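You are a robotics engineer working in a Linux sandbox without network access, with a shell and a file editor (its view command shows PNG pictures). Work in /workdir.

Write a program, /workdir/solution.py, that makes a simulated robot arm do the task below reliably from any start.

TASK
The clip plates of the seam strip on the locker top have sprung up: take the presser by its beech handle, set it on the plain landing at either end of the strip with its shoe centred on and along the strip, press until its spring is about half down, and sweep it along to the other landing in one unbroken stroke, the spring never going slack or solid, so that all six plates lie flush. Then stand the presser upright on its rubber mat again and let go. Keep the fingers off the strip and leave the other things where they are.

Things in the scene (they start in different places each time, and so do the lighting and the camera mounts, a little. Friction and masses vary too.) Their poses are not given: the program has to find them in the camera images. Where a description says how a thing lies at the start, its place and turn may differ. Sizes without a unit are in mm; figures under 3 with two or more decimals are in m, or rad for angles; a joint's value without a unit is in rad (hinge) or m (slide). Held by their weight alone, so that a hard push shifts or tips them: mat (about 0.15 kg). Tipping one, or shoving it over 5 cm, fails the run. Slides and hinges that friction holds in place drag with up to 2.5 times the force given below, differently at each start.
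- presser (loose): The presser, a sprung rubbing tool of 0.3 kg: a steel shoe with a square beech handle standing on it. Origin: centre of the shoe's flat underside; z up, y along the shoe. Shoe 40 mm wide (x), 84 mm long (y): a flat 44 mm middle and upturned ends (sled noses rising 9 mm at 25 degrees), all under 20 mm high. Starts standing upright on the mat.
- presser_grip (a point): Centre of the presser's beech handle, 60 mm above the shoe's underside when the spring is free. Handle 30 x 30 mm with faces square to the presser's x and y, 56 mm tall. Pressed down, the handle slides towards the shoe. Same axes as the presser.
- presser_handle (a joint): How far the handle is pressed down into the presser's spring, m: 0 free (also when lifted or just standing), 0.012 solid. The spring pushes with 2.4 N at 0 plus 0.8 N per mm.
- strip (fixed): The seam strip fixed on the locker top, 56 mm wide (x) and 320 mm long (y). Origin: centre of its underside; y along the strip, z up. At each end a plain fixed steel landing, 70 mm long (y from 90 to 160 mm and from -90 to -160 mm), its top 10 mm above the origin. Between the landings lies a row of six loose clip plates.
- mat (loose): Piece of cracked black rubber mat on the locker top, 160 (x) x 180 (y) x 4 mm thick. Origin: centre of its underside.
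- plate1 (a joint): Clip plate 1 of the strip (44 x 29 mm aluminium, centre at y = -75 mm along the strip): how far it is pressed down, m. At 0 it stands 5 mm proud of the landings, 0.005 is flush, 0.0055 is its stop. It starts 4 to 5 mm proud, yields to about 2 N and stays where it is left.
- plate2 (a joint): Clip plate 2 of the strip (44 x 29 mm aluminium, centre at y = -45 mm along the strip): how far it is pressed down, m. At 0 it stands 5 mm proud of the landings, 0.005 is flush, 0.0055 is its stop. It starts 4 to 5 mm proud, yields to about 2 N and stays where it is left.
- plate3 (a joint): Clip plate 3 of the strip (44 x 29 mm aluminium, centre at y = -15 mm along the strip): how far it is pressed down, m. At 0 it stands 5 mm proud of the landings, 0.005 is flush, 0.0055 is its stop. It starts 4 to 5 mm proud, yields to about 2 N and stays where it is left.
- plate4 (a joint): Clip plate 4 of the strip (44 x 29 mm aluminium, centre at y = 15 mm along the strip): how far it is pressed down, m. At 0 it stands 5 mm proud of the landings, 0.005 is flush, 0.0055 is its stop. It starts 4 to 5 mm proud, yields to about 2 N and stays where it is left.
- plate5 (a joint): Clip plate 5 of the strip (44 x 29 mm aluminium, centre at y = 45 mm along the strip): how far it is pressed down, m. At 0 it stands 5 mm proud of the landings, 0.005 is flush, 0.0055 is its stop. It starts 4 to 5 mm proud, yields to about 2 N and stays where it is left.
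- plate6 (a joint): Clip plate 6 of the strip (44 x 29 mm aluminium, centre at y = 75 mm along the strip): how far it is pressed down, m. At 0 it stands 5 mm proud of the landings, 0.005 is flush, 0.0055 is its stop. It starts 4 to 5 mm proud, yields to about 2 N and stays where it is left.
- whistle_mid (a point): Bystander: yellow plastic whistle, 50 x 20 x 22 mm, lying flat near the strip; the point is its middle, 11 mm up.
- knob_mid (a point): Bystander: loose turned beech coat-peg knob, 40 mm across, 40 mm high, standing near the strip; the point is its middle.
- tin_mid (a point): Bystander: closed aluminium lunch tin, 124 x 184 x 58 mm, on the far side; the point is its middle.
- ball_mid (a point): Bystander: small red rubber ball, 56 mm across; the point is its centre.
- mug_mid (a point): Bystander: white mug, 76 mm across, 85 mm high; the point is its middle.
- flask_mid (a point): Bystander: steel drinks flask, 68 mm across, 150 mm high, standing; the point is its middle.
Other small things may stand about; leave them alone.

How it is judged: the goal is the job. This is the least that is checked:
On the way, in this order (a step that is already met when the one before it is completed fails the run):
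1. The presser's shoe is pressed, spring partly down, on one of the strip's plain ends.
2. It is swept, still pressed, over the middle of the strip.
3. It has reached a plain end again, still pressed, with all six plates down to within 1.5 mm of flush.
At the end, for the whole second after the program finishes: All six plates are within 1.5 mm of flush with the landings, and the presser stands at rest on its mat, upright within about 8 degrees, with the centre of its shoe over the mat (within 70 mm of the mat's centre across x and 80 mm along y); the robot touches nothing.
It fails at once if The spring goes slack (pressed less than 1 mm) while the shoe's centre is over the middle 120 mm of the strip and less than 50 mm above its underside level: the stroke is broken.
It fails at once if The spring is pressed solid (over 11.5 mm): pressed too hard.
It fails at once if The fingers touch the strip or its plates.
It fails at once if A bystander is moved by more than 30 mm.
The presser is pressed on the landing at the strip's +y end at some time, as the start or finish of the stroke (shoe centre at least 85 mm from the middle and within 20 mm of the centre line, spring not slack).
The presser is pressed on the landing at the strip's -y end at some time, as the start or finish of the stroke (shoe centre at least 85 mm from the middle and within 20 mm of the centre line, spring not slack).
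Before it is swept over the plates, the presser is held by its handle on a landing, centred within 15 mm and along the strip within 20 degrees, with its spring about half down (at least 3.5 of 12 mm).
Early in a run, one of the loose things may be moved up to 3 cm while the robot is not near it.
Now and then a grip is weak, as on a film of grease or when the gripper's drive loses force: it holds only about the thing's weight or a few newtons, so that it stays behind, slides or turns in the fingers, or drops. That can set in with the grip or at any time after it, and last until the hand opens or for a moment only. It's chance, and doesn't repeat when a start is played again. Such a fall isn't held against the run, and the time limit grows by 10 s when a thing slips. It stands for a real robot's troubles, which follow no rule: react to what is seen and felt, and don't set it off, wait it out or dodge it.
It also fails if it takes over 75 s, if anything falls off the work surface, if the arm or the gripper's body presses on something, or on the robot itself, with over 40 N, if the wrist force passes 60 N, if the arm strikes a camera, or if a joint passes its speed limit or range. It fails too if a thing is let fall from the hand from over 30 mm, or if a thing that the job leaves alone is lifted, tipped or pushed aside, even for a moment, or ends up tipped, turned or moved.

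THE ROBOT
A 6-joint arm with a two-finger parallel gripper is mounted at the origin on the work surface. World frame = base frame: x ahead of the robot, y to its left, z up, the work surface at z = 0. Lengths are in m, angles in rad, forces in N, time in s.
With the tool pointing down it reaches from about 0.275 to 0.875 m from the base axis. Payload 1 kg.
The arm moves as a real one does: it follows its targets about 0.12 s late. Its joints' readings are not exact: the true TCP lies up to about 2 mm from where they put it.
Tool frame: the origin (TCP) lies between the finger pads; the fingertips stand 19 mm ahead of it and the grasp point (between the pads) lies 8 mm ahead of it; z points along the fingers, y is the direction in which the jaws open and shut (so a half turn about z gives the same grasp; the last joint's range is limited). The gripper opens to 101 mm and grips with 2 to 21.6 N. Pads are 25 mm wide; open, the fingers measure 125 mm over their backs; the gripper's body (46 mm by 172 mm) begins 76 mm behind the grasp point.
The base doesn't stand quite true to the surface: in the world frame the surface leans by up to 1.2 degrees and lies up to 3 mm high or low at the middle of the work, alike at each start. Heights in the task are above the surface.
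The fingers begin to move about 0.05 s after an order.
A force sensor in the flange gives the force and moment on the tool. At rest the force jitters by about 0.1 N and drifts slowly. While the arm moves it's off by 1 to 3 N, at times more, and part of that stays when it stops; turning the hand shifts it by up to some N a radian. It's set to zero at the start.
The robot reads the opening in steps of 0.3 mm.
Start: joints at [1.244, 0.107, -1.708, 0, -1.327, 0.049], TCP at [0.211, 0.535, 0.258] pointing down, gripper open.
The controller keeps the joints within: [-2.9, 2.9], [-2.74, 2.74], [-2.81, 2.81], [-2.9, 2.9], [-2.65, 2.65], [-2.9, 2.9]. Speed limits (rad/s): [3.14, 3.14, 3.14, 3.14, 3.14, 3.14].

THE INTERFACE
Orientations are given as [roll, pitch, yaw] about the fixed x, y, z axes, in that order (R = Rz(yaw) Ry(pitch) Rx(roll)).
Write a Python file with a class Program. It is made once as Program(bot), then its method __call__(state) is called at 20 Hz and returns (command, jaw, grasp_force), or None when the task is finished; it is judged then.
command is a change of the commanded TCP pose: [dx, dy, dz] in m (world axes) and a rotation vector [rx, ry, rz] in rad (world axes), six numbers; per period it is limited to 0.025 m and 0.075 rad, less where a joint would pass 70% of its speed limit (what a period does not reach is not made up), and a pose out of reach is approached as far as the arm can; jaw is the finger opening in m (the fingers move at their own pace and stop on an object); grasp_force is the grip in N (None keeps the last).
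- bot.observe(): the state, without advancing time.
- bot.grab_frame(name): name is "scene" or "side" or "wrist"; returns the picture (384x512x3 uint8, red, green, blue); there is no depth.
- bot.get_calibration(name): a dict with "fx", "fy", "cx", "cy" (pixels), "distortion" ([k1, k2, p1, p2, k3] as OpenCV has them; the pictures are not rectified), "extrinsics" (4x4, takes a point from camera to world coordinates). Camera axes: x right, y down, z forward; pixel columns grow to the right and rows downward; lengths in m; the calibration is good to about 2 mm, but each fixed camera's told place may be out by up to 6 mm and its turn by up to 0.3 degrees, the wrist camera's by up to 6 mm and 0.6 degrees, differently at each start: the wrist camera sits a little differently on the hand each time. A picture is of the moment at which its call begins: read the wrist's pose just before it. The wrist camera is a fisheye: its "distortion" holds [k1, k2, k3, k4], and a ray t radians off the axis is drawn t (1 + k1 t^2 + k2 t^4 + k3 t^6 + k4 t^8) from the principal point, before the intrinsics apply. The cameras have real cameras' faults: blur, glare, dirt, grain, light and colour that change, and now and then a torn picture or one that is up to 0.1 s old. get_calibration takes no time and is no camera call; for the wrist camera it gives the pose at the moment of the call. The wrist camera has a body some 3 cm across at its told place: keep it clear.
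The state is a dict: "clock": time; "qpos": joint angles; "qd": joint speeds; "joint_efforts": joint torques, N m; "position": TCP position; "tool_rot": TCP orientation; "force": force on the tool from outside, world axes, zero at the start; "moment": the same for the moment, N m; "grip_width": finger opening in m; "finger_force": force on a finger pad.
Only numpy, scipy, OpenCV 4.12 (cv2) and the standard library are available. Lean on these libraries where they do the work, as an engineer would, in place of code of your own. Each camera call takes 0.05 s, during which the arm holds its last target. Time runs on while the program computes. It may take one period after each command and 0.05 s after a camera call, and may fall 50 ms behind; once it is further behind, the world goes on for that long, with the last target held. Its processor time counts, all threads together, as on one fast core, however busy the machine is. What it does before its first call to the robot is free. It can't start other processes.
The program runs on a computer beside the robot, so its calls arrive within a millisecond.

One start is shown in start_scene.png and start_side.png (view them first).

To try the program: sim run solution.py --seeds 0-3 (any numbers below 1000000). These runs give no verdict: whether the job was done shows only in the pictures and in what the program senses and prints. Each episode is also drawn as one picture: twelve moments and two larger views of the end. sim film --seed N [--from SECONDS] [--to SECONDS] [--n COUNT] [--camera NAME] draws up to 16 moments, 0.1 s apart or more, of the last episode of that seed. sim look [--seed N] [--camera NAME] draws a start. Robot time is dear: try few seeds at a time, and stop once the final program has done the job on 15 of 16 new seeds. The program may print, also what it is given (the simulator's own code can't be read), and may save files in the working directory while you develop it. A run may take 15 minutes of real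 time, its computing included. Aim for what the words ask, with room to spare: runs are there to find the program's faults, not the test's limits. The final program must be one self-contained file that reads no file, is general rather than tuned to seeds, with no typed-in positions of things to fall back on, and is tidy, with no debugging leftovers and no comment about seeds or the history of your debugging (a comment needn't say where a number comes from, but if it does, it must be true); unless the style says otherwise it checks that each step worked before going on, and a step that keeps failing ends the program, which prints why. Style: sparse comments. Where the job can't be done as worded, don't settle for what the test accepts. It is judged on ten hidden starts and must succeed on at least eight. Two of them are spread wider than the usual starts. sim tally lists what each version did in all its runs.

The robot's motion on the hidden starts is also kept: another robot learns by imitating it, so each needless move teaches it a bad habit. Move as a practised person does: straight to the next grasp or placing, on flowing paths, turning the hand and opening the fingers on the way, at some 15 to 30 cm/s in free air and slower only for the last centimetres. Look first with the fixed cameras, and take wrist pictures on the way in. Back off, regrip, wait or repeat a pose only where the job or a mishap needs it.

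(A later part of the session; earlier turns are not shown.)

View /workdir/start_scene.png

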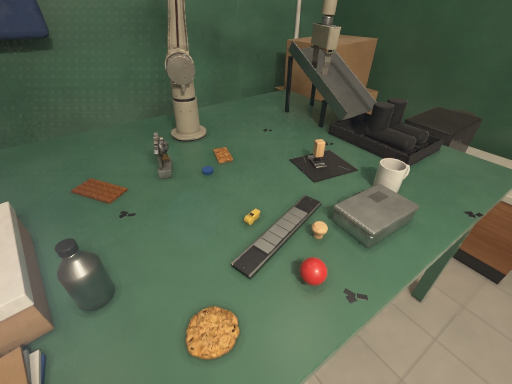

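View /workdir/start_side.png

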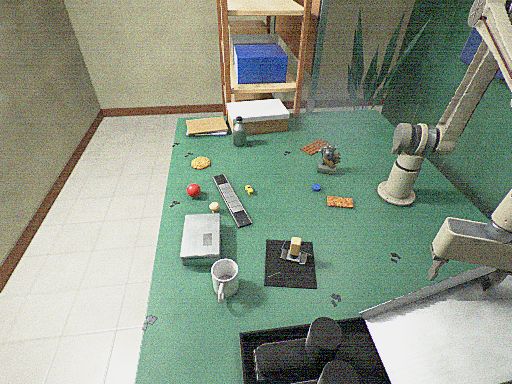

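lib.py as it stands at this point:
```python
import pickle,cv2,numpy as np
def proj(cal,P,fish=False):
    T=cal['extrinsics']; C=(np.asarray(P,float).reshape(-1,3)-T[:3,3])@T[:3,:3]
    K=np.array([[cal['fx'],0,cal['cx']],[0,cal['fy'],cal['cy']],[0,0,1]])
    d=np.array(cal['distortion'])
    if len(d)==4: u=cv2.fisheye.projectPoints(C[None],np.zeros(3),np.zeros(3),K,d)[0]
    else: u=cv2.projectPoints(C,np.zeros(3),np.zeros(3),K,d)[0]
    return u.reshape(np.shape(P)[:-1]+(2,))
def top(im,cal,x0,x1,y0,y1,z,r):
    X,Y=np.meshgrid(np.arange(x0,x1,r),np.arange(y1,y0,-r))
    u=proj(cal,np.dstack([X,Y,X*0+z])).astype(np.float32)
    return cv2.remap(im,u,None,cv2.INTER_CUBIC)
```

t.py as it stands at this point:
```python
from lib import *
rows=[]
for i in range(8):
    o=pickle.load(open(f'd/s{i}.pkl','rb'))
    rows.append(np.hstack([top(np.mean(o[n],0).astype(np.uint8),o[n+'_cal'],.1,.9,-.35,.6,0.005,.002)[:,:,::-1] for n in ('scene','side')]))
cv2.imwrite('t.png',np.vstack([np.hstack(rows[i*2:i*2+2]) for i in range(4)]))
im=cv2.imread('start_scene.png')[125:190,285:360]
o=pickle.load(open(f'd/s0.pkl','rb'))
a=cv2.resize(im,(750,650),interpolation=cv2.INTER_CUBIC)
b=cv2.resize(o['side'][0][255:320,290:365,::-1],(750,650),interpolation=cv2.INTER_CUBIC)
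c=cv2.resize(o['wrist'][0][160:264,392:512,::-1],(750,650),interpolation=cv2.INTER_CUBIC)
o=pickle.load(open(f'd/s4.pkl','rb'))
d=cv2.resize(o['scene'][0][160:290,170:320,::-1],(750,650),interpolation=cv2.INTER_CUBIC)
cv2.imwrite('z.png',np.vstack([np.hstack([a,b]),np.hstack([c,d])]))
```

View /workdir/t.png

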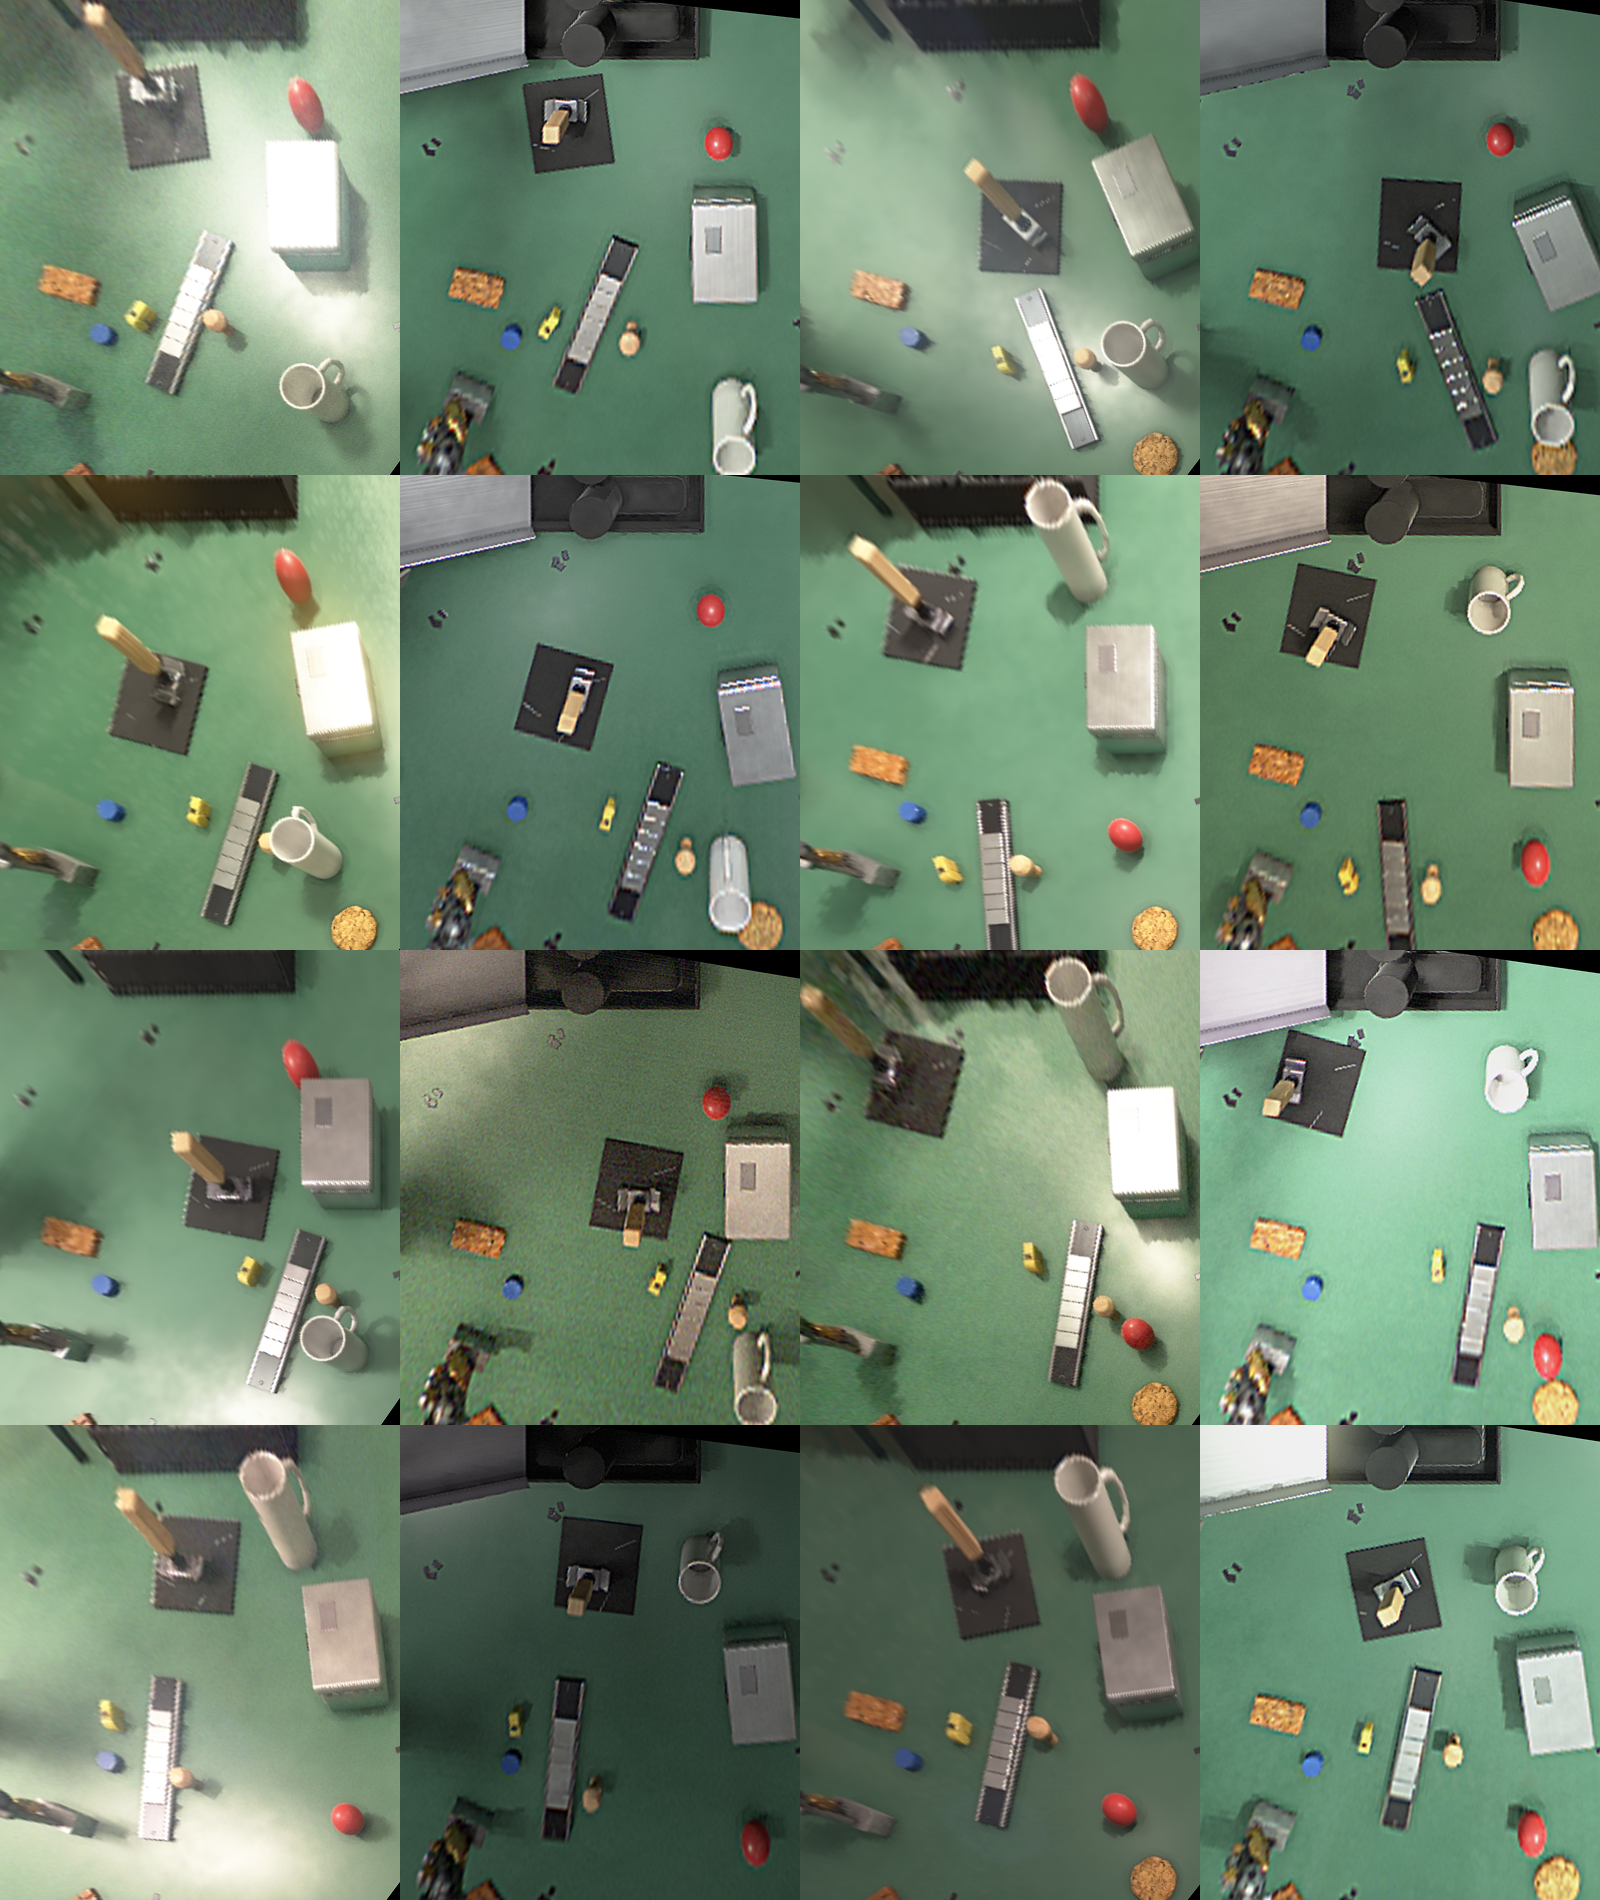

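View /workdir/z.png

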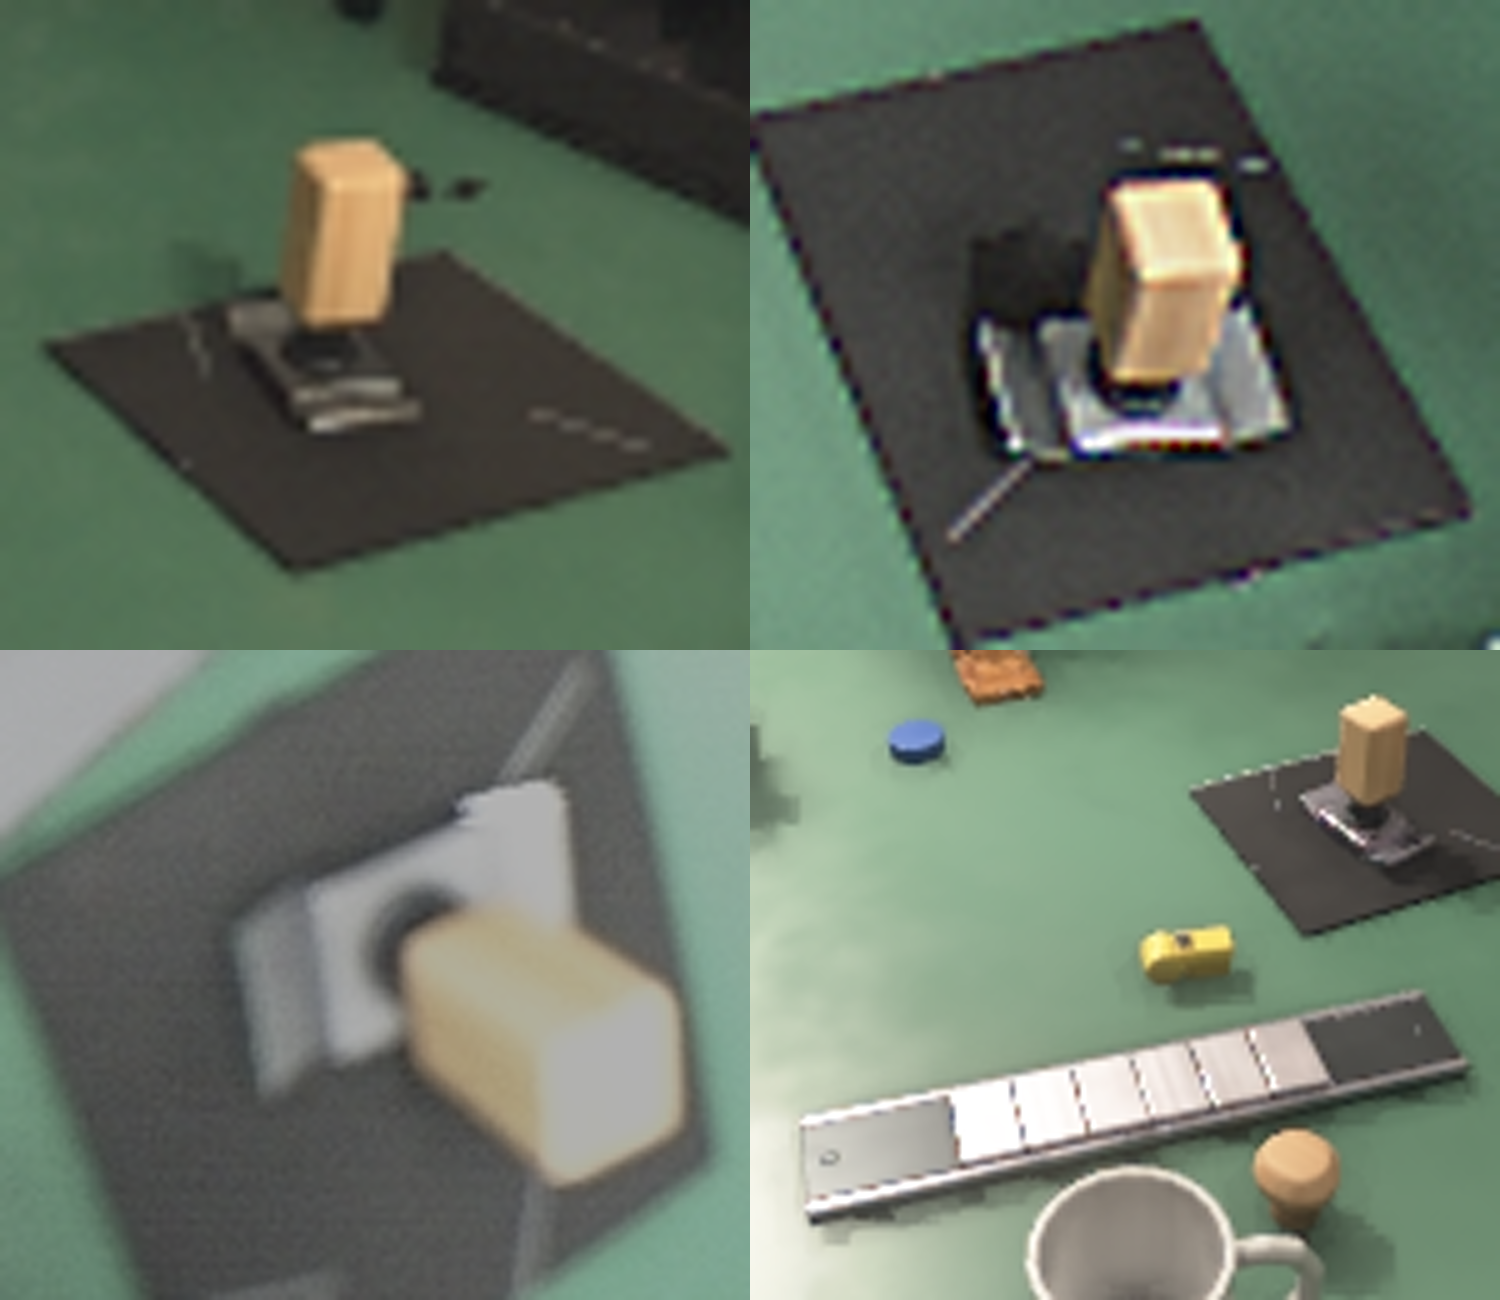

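```bash
cd /workdir; cat > t.py <<'E'
from lib import *
o=pickle.load(open(f'd/s10.pkl','rb'))
a=cv2.resize(o['scene'][0][0:160,260:460,::-1],None,fx=4,fy=4,interpolation=cv2.INTER_CUBIC)
b=cv2.resize(o['side'][0][224:384,312:512,::-1],None,fx=4,fy=4,interpolation=cv2.INTER_CUBIC)
c=cv2.resize(o['wrist'][0][:,:,::-1],None,fx=2,fy=2,interpolation=cv2.INTER_CUBIC)
cv2.imwrite('z.png',np.vstack([np.hstack([a,b]),np.hstack([c,np.zeros((768,576,3),np.uint8)])]))
from scipy.spatial.transform import Rotation as R
Rt=R.from_euler('xyz',o['st']['tool_rot']).as_matrix(); T=o['wrist_cal']['extrinsics']
print(Rt.T@(T[:3,3]-o['st']['position']), Rt.T@T[:3,:3])
E
python3 t.py
```

View /workdir/z.png

```text
[ 0.08084084  0.00367894 -0.12897889] [[-1.19488719e-05 -9.53833029e-01 -3.00337397e-01]
 [ 9.99999871e-01 -1.63780092e-04  4.80359729e-04]
 [-5.07372262e-04 -3.00337352e-01  9.53832908e-01]]
```

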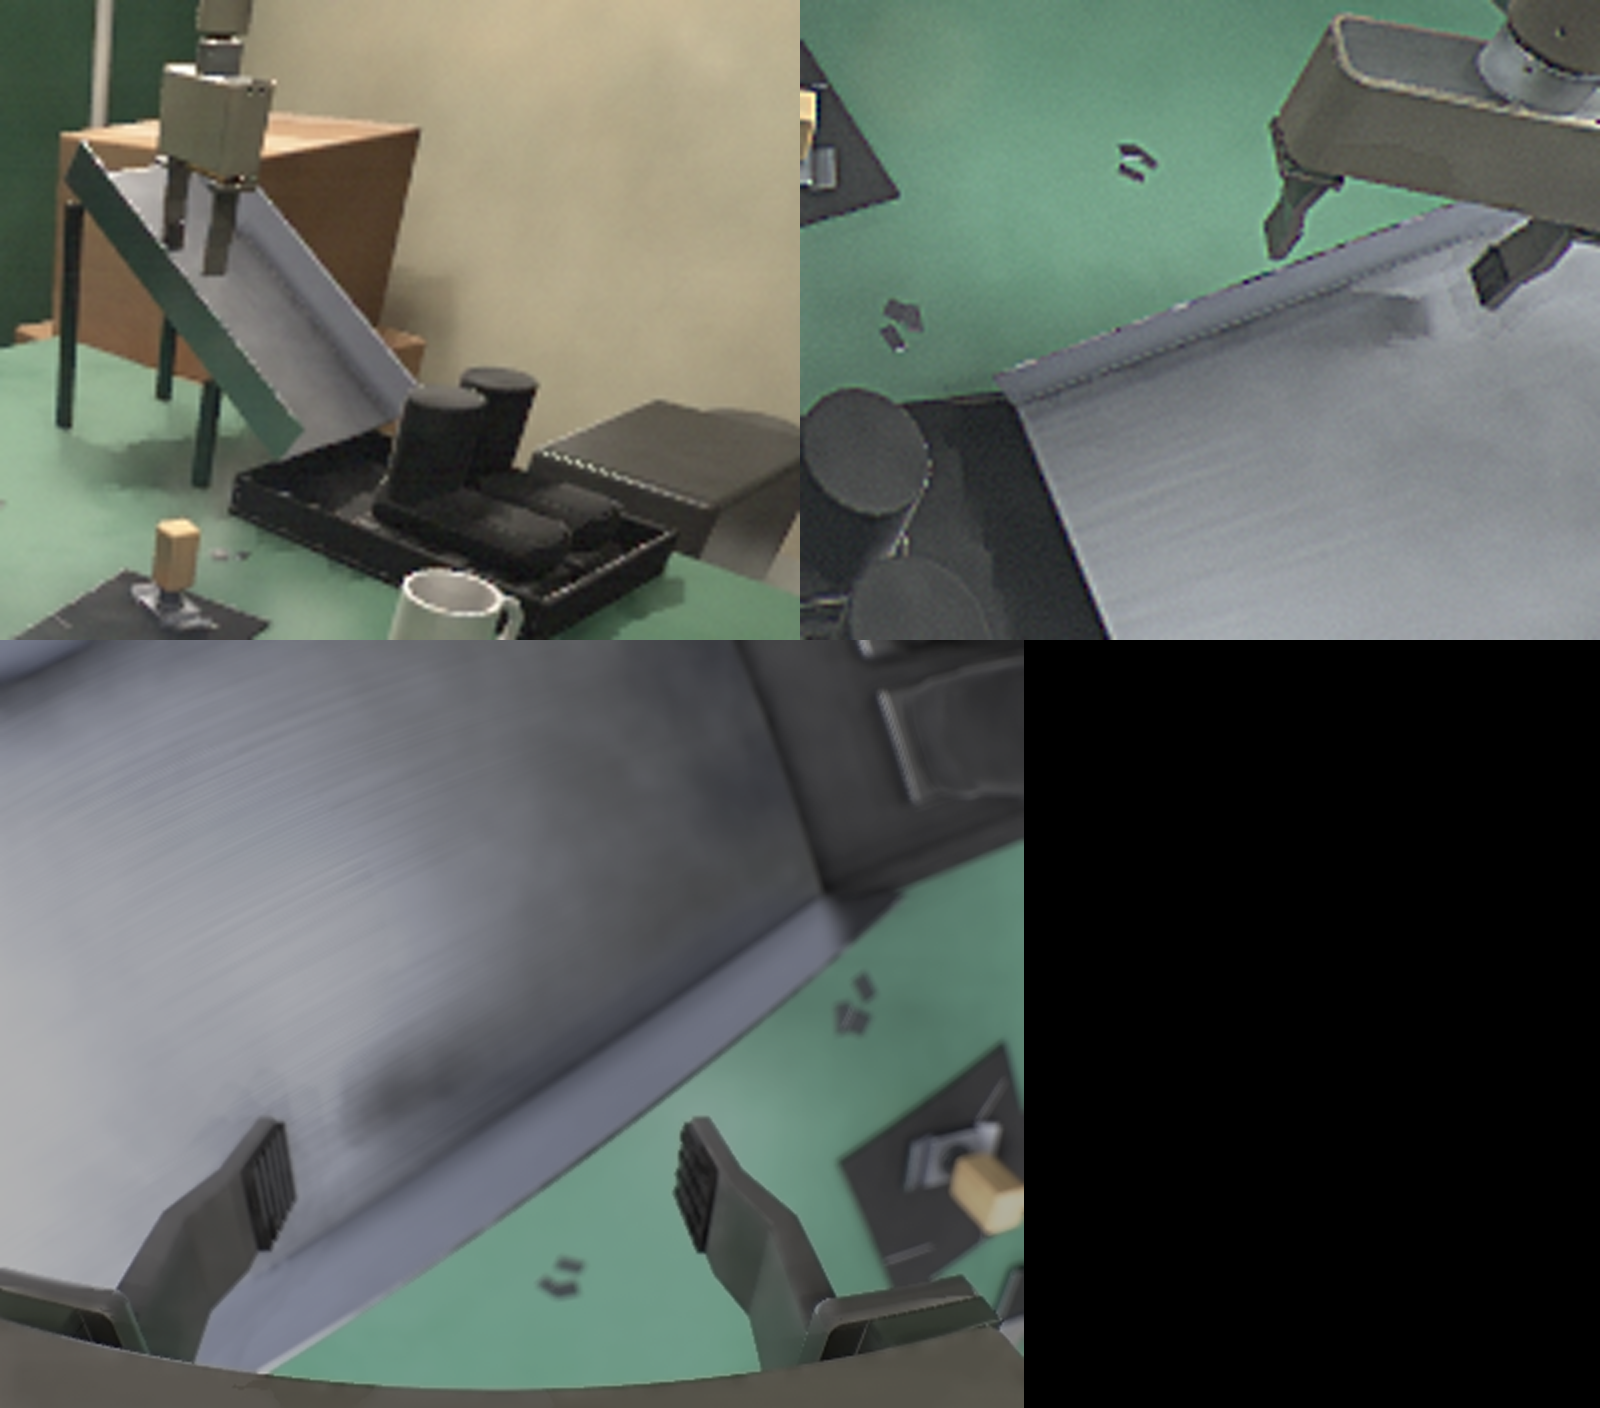

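```bash
cd /workdir; cat >> lib.py <<'E'
def ray(cal,uv):
    K=np.array([[cal['fx'],0,cal['cx']],[0,cal['fy'],cal['cy']],[0,0,1]]); d=np.array(cal['distortion'])
    f=cv2.fisheye.undistortPoints if len(d)==4 else cv2.undistortPoints
    n=f(np.array(uv,float).reshape(1,1,2),K,d).ravel(); T=cal['extrinsics']
    r=T[:3,:3]@np.r_[n,1]; return T[:3,3],r/np.linalg.norm(r)
def tri(rs):
    A=sum(np.eye(3)-np.outer(d,d) for o,d in rs); b=sum((np.eye(3)-np.outer(d,d))@o for o,d in rs); return np.linalg.solve(A,b)
E
cat > t.py <<'E'
from lib import *
o=pickle.load(open(f'd/s10.pkl','rb'))
p=tri([ray(o['scene_cal'],(260+303/4,430/4)),ray(o['side_cal'],(312+197/4,224+375/4))]);print(p)
for uv in [(260+83/4,142/4),(260+200/4,295/4)]:
  c,d=ray(o['scene_cal'],uv);print(c+d*(p[1]-c[1])/d[1])
c,d=ray(o['side_cal'],(312+650/4,224+203/4));print(c+d*(p[1]-c[1])/d[1])
print('boot',tri([ray(o['scene_cal'],(260+447/4,400/4)),ray(o['side_cal'],(312+65/4,224+450/4))]))
for i,uv in [(10,(90,255)),]:
  c,d=ray(o['scene_cal'],uv);print('flask',c+d*(.15-c[2])/d[2])
E
python3 t.py
```

```text
[0.40185436 0.5261894  0.11275903]
[0.04666968 0.5261894  0.32516845]
[0.24471737 0.5261894  0.20734522]
[0.16887344 0.5261894  0.26674105]
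boot [0.5146894  0.58117006 0.16393327]
flask [ 0.66826503 -0.41783781  0.15      ]
```

```bash
cd /workdir; cat > per.py <<'E'
import numpy as np, cv2
from scipy import ndimage
def surface(x,y): return 0*x+0*y
def rot2(a): return np.array([[np.cos(a),-np.sin(a)],[np.sin(a),np.cos(a)]])
class View:
    def __init__(s,img,cal):
        s.img=img.astype(np.float32); s.cal=cal; s.T=np.array(cal['extrinsics']); s.eye=s.T[:3,3]
    def project(s,P):
        c=((P-s.eye)@s.T[:3,:3]).astype(np.float32); z=np.maximum(c[...,2],1e-3); x,y=c[...,0]/z,c[...,1]/z
        r2=x*x+y*y; k=[float(v) for v in s.cal['distortion']]
        if len(k)==4:
            r=np.sqrt(r2)+1e-9; t=np.arctan(r); t2=t*t
            g=t/r*(1+t2*(k[0]+t2*(k[1]+t2*(k[2]+t2*k[3]))))
        else:
            r2=np.minimum(r2,1.6); g=1+r2*(k[0]+r2*(k[1]+r2*k[4]))
        return np.stack([s.cal['fx']*g*x+s.cal['cx'],s.cal['fy']*g*y+s.cal['cy']],-1).astype(np.float32)
    def sample(s,ch,P): return cv2.remap(ch,s.project(P),None,cv2.INTER_LINEAR)
CELL=.004
GX,GY=np.meshgrid(np.arange(.12,.92,CELL),np.arange(-.56,.56,CELL))
def plane(h): return np.dstack([GX,GY,surface(GX,GY)+h])
def cues(v):
    im=cv2.GaussianBlur(v.img,(0,0),.7)
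    top=v.sample(im,plane(0)); top=top[top.sum(2)>0]
    g=top[:,1]/(top[:,0]+top[:,2]+1)
    table=np.median(top[g>np.median(g)],0)
    n=(im+4)/(table+4)*np.float32([.6,1,.75])
    L=np.log(n); r,g,b=cv2.split(L)
    bare=np.clip(1-(g-(r+b)/2)/.4,0,1)
    beech=np.clip((r-g+.1)/.2,0,1)*np.clip((r-b-.1)/.25,0,1)*np.clip((n[...,0]-.5)/.3,0,1)
    dark=np.clip((.85-n[...,1])/.3,0,1)*np.clip(bare*1.5,0,1)
    return bare,beech,dark
def box(a,w,h): return cv2.blur(a,(round(w/CELL)|1,round(h/CELL)|1))
def shift(a,dx,dy): return np.roll(a,(round(dy/CELL),round(dx/CELL)),(0,1))
def search(m,yaws,score):
    n=int(np.hypot(*m.shape[:2])); best=(-9,)
    c=np.array(m.shape[1::-1])/2
    for a in yaws:
        R=rot2(a); M=np.c_[R,c-R@[n/2,n/2]]
        s=score(cv2.warpAffine(m,M,(n,n),flags=cv2.INTER_LINEAR|cv2.WARP_INVERSE_MAP))
        _,v,_,p=cv2.minMaxLoc(s)
        if v>best[0]: best=(v,np.r_[M@[*p,1]*CELL+[GX[0,0],GY[0,0]],a])
    return best
def strip_score(m):
    third=box(m,.044,.1); fl=box(m,.016,.3); end=box(m,.044,.02)
    a,b=shift(third,0,.108),shift(third,0,-.108)
    return (a+b+third)/3*.5+.5*np.minimum(np.minimum(a,b),third)-np.maximum(shift(fl,.044,0),shift(fl,-.044,0))+.15*(shift(end,0,.148)+shift(end,0,-.148)-shift(end,0,.176)-shift(end,0,-.176))
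def coarse(vs):
    cs=[cues(v) for v in vs]
    bare=np.mean([v.sample(c[0],plane(.008)) for v,c in zip(vs,cs)],0)
    dark=np.mean([v.sample(c[2],plane(.004)) for v,c in zip(vs,cs)],0)
    st=search(bare,np.radians(np.arange(-90,90,3)),strip_score)
    col=[np.mean([v.sample(c[1],plane(h)) for h in (.045,.06,.075,.088)],0) for v,c in zip(vs,cs)]
    hs=cv2.GaussianBlur(np.sqrt(col[0]*col[1]),(0,0),2)*(.2+box(dark,.12,.12))
    _,v,_,p=cv2.minMaxLoc(hs); h=np.array([GX[p[::-1]],GY[p[::-1]]])
    hs2=hs*(np.hypot(GX-h[0],GY-h[1])>.06)
    return st,(v,h,hs2.max()),bare,dark,hs,cs
E
cat > t.py <<'E'
import pickle,time
from per import *
rows=[];r2=[]
for i in range(12):
    o=pickle.load(open(f'd/s{i}.pkl','rb'))
    vs=[View(o[n][0],o[n+'_cal']) for n in ('scene','side')]
    t=time.process_time(); st,h,bare,dark,hs,cs=coarse(vs); print(i,st,h,time.process_time()-t)
    im=np.dstack([bare,dark,hs*2]); im=(np.clip(im,0,1)*255).astype(np.uint8).copy()
    c=(np.array([[1,1],[1,-1],[-1,-1],[-1,1]])*[.028,.16])@rot2(st[1][2]).T+st[1][:2]
    cv2.polylines(im,[np.int32(np.round((c-[GX[0,0],GY[0,0]])/CELL))],True,(0,0,255))
    rows.append(im[::-1]); r2.append(np.hstack([cv2.resize(c[1]*255,None,fx=.5,fy=.5) for c in cs]))
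cv2.imwrite('t.png',np.vstack([np.hstack(rows[i*6:i*6+6]) for i in range(2)]))
cv2.imwrite('z.png',np.vstack([np.hstack(r2[i*3:i*3+3]) for i in range(4)]))
E
python3 t.py
```

View /workdir/t.png

View /workdir/z.png

```text
0 (0.6262558102607727, array([ 0.48708657, -0.0247529 , -0.41887902])) (0.14233241975307465, array([0.74, 0.34]), np.float32(0.12415806)) 0.3235157259999999
1 (0.5538361072540283, array([ 0.61238124, -0.14020594,  0.36651914])) (0.22839097678661346, array([0.7  , 0.348]), np.float32(0.10541042)) 0.2874490059999999
2 (0.7960436344146729, array([ 0.58553604, -0.13485187, -0.31415927])) (0.3361767530441284, array([0.456, 0.172]), np.float32(0.18826278)) 0.27479586599999983
3 (0.7989206314086914, array([ 0.49892973, -0.20938969,  0.05235988])) (0.29376688599586487, array([0.372, 0.308]), np.float32(0.19771944)) 0.31392420900000007
4 (0.578091025352478, array([ 0.67778547, -0.12276704, -0.31415927])) (0.23654553294181824, array([0.728, 0.32 ]), np.float32(0.200501)) 0.31186457999999995
5 (0.7532622218132019, array([ 0.65303738, -0.10611812, -0.15707963])) (0.2710072696208954, array([ 0.796, -0.188]), np.float32(0.11322703)) 0.2493828279999999
6 (0.6022533178329468, array([ 0.42495602, -0.06240707, -0.10471976])) (0.20490631461143494, array([ 0.812, -0.2  ]), np.float32(0.056877896)) 0.3138013869999998
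7 (0.7024011611938477, array([ 0.51950871, -0.0407892 , -0.20943951])) (0.25148189067840576, array([ 0.772, -0.192]), np.float32(0.205907)) 0.20557366099999985
8 (0.5426362752914429, array([ 0.47026983, -0.17005561,  0.20943951])) (0.20869939029216766, array([0.748, 0.356]), np.float32(0.0742938)) 0.24853222299999977
9 (0.5689222812652588, array([ 0.64085523, -0.06836676,  0.20943951])) (0.2501404881477356, array([0.588, 0.236]), np.float32(0.19752869)) 0.2848159830000001
10 (0.5187233090400696, array([ 0.52199622, -0.05436925, -0.26179939])) (0.1587453931570053, array([ 0.776, -0.192]), np.float32(0.10655558)) 0.2712682929999999
11 (0.6483464241027832, array([ 0.45892681, -0.1479394 , -0.36651914])) (0.1996065080165863, array([ 0.756, -0.2  ]), np.float32(0.17856553)) 0.2457914350000001
[ WARN:0@3.290] global loadsave.cpp:1063 imwrite_ Unsupported depth image for selected encoder is fallbacked to CV_8U.
```

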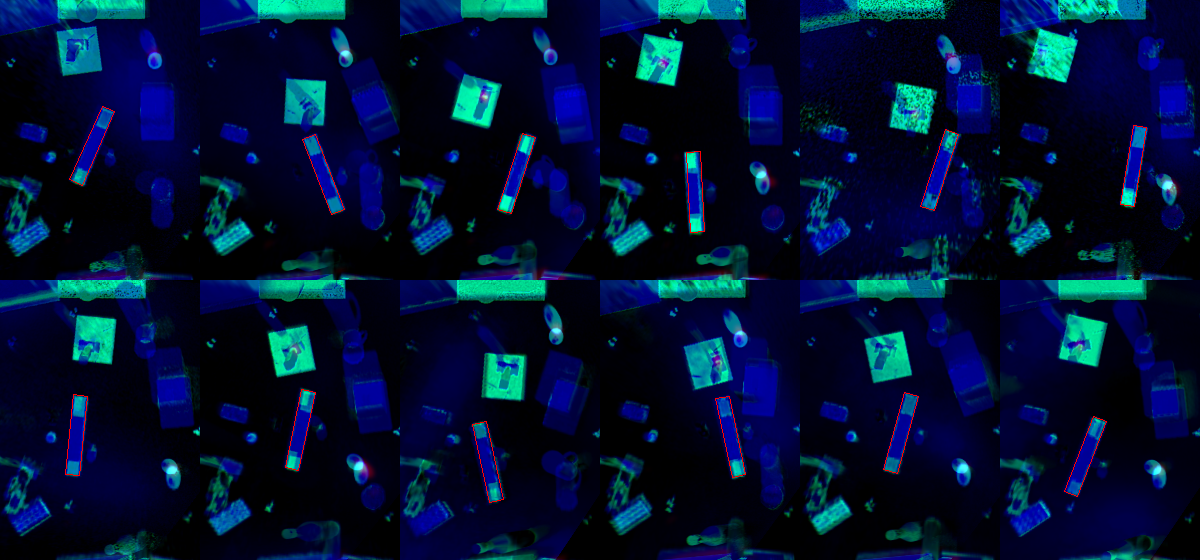

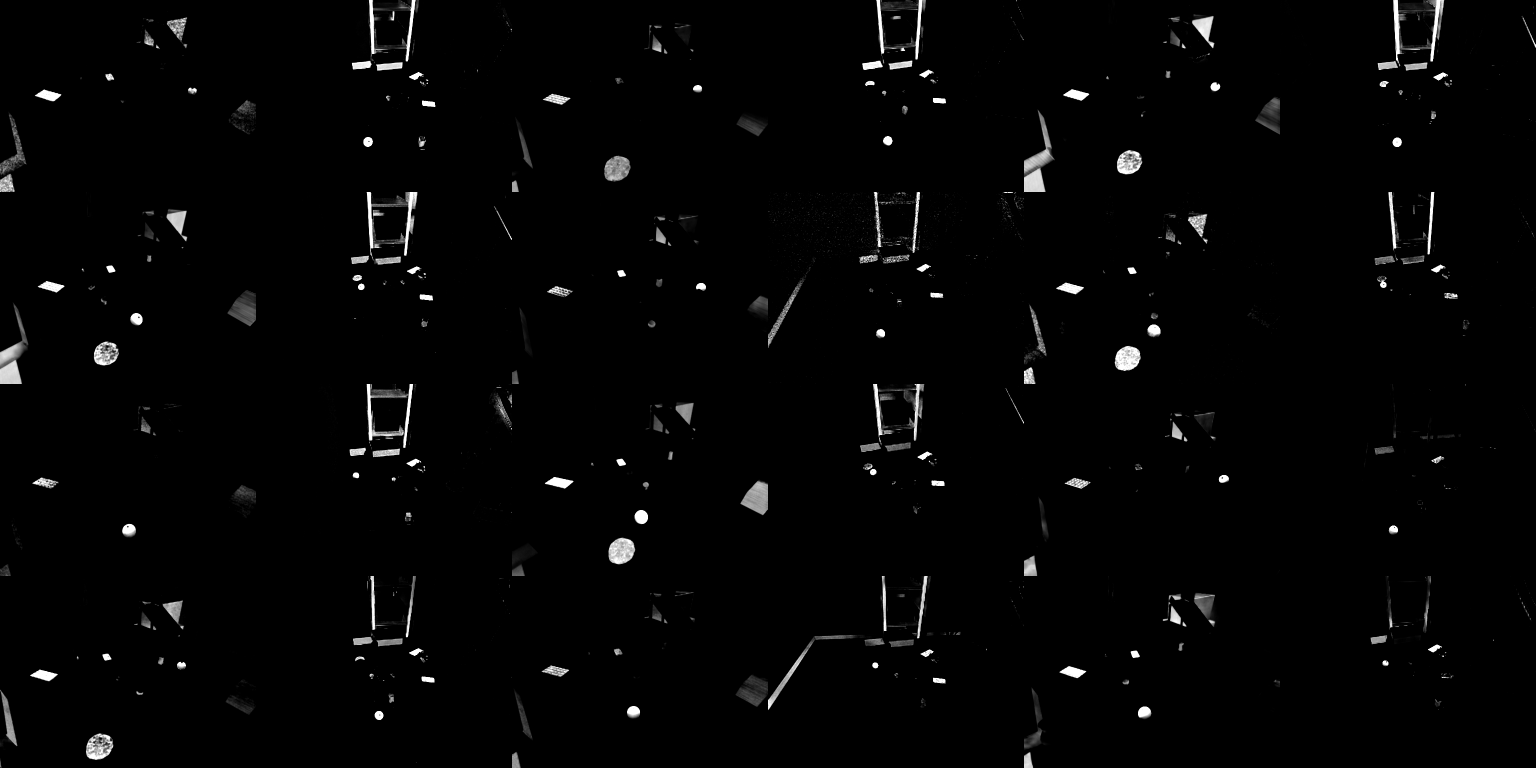

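```bash
cd /workdir; python3 - <<'E'
s=open('per.py').read()
s=s[:s.index('def coarse')]
s=s.replace("beech=np.clip((r-g+.1)/.2,0,1)*np.clip((r-b-.1)/.25,0,1)*np.clip((n[...,0]-.5)/.3,0,1)",
"""R,G,B=cv2.split(np.log(im+4))
    beech=np.clip((R-G+.05)/.1,0,1)*np.clip((.7-R+G)/.2,0,1)*np.clip((R-B-.1)/.25,0,1)*np.clip((n[...,0]-.45)/.3,0,1)""")
s+='''
def mat_score(m):
    inner=box(m,.152,.172); outer=box(m,.2,.22)
    return inner-(outer*.2*.22-box(m,.168,.188)*.168*.188)/(.2*.22-.168*.188)
def coarse(vs):
    cs=[cues(v) for v in vs]
    bare=np.mean([v.sample(c[0],plane(.008)) for v,c in zip(vs,cs)],0)
    dark=np.mean([v.sample(c[2],plane(.004)) for v,c in zip(vs,cs)],0)
    st=search(bare,np.radians(np.arange(-90,90,3)),strip_score)
    mat=search((dark+bare)/2,np.radians(np.arange(-90,90,9)),mat_score)
    col=[np.mean([v.sample(c[1],plane(h)) for h in (.042,.056,.07,.084)],0) for v,c in zip(vs,cs)]
    hs=cv2.GaussianBlur(np.sqrt(col[0]*col[1]),(0,0),2)*(np.hypot(GX-mat[1][0],GY-mat[1][1])<.12)
    _,v,_,p=cv2.minMaxLoc(hs); h=np.array([GX[p[::-1]],GY[p[::-1]]])
    hs2=hs*(np.hypot(GX-h[0],GY-h[1])>.06)
    return st,mat,(v,h,hs2.max()),bare,dark,hs,cs

def edgemap(img,sig):
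    L=np.sqrt(cv2.GaussianBlur(img,(0,0),sig)+10)
    gx,gy=cv2.Sobel(L,-1,1,0,scale=1/8),cv2.Sobel(L,-1,0,1,scale=1/8)
    one=np.ones((1,3),np.float32)
    xx,yy,xy=[cv2.transform(a,one) for a in (gx*gx,gy*gy,gx*gy)]
    m=np.sqrt(xx+yy)+1e-6
    w=1/(m*(m+.6/sig))
    return cv2.merge([(xx-yy)*w,2*xy*w])
def segs(lines,step):
    P,T=[],[]
    for a,b in lines:
        a,b=np.array(a,float),np.array(b,float); n=max(1,round(np.linalg.norm(b-a)/step))
        P+= [a+(b-a)*(i+.5)/n for i in range(n)]; T+=[(b-a)/np.linalg.norm(b-a)]*n
    return np.array(P)/1000,np.array(T)
def presser_edges(eye):
    """eye in presser frame, mm"""
    L=[]; h=14.5
    for k in range(4):
        n=rot2(k*np.pi/2)@[1,0]; t=np.array([-n[1],n[0]])
        a,b=n*h-t*12,n*h+t*12
        L.append(((*a,88),(*b,88)))
        vis=eye[:2]@n>h
        if vis: L.append(((*a,32),(*b,32)))
        if vis!=(eye[:2]@t>h):
            c=(n+t)*14; L.append(((*c,34),(*c,86)))
    P1,T1=segs(L,3); L=[]
    for s in (-1,1):
        L+=[((s*20,-22,8),(s*20,22,8)),((-19,s*42,11),(19,s*42,11)),((-19,s*22,8),(19,s*22,8))]
        L+=[((s*20,e*22,4),(s*20,e*42,11)) for e in (-1,1)]
    P,T=segs(L,3)
    hid=np.zeros(len(P),bool)
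    for z in np.linspace(15,88,12):
        q=P*1000; q=q+(eye-q)*((z-q[:,2])/(eye[2]-q[:,2]))[:,None]
        hid|=np.abs(q[:,:2]).max(1)<(17 if z>30 else 11)
    return np.r_[P1,P[~hid]],np.r_[T1,T[~hid]]
def rot3(a): R=np.eye(3);R[:2,:2]=rot2(a);return R
def score(v,E,model,org,yaw,offs):
    R=rot3(yaw); P,T=model((v.eye-org)@R*1000); P=P@R.T+org; T=T@R.T
    u,ut,ux,uy=v.project(P+np.stack([0*T,T*.002,0*T+[.002,0,0],0*T+[0,.002,0]]))
    t=ut-u; a=2*np.arctan2(t[:,1],t[:,0])
    uv=u+offs[:,None,:1]*(ux-u)/.002+offs[:,None,1:]*(uy-u)/.002
    e=cv2.remap(E,uv.astype(np.float32),None,cv2.INTER_LINEAR)
    return -(e[...,0]@np.cos(a)+e[...,1]@np.sin(a))/len(P)
def grid(r,s):
    a=np.arange(-round(r/s),round(r/s)+1)*s; return np.dstack(np.meshgrid(a,a)).reshape(-1,2)
'''
open('per.py','w').write(s)
E
cat > t.py <<'E'
import pickle,time
from per import *
rows=[]
for i in range(12):
    o=pickle.load(open(f'd/s{i}.pkl','rb'))
    vs=[View(np.mean(o[n][:2],0),o[n+'_cal']) for n in ('scene','side')]
    st,mat,h,bare,dark,hs,cs=coarse(vs); t=time.process_time()
    ys=np.radians(np.arange(0,180,5)); g=grid(.012,.001); org=np.r_[h[1],.004]
    Es=[edgemap(v.img,.7) for v in vs]
    S=np.array([[score(v,E,presser_edges,org,y,g) for y in ys] for v,E in zip(vs,Es)])
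    m=S.max(2); k=m.sum(0).argmax()
    print(i,np.round(mat[0],2),mat[1].round(3),np.round(h[0],2),h[1],'yaw',k*5,m.argmax(1)*5,m[:,k].round(2),m[:,(k+18)%36].round(2),[g[s[k].argmax()] for s in S],round(time.process_time()-t,2))
    for v,s in zip(vs,S):
        og=org+np.r_[g[s[k].argmax()],0]; R=rot3(ys[k]); P,_=presser_edges((v.eye-og)@R*1000); u=v.project(P@R.T+og)
        c=np.int32(u.mean(0))-25; im=cv2.resize(v.img[c[1]:c[1]+50,c[0]:c[0]+50,::-1].astype(np.uint8),None,fx=5,fy=5,interpolation=cv2.INTER_CUBIC)
        for p in (u-c+.5)*5: cv2.circle(im,tuple(np.int32(p)),1,(0,0,255),-1)
        rows.append(im)
cv2.imwrite('t.png',np.vstack([np.hstack(rows[i*6:i*6+6]) for i in range(4)]))
E
python3 t.py
```

View /workdir/t.png

```text
0 0.41 [0.435 0.355 0.157] 0.8 [0.432 0.388] yaw 90 [80 90] [0.21 0.58] [0.15 0.4 ] [array([-0.012,  0.012]), array([ 0.001, -0.004])] 0.36
1 0.5 [0.54  0.148 0.   ] 0.78 [0.556 0.14 ] yaw 45 [45 45] [0.38 0.51] [0.23 0.35] [array([ 0.003, -0.001]), array([ 0.002, -0.006])] 0.4
2 0.64 [ 0.423  0.154 -0.314] 0.92 [0.456 0.172] yaw 165 [165 165] [0.32 0.63] [0.27 0.43] [array([-0.01 ,  0.009]), array([0.004, 0.007])] 0.38
3 0.66 [ 0.356  0.318 -0.157] 0.94 [0.372 0.304] yaw 60 [65 60] [0.39 0.56] [0.28 0.46] [array([-0.004,  0.003]), array([-0.003, -0.001])] 0.38
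4 0.61 [ 0.568  0.126 -0.157] 0.71 [0.576 0.1  ] yaw 90 [90 90] [0.33 0.46] [0.22 0.26] [array([-0.008,  0.012]), array([0.002, 0.007])] 0.36
5 0.62 [ 0.33   0.335 -0.314] 0.61 [0.284 0.344] yaw 170 [  0 170] [0.27 0.56] [0.26 0.34] [array([0.   , 0.005]), array([0.004, 0.001])] 0.38
6 0.58 [ 0.494  0.32  -0.157] 0.72 [0.476 0.292] yaw 80 [80 80] [0.34 0.48] [0.24 0.26] [array([-0.004,  0.012]), array([0.002, 0.007])] 0.4
7 0.61 [0.485 0.274 0.157] 0.83 [0.5   0.284] yaw 120 [120 115] [0.32 0.53] [0.3  0.37] [array([-0.011,  0.011]), array([-0.003, -0.003])] 0.4
8 0.56 [0.536 0.172 0.   ] 0.42 [0.56  0.216] yaw 80 [80 80] [0.4  0.54] [0.28 0.35] [array([0.002, 0.004]), array([-0.008, -0.005])] 0.37
9 0.44 [0.548 0.224 0.314] 0.92 [0.588 0.236] yaw 20 [20 20] [0.46 0.57] [0.37 0.41] [array([-0.009,  0.008]), array([0.005, 0.001])] 0.37
10 0.52 [0.472 0.252 0.157] 0.79 [0.464 0.288] yaw 75 [70 75] [0.33 0.53] [0.26 0.38] [array([-0.003,  0.005]), array([-0.001, -0.005])] 0.38
11 0.55 [ 0.448  0.315 -0.157] 0.7 [0.436 0.296] yaw 100 [100 100] [0.41 0.52] [0.31 0.3 ] [array([-0.007,  0.008]), array([0.003, 0.002])] 0.38
```

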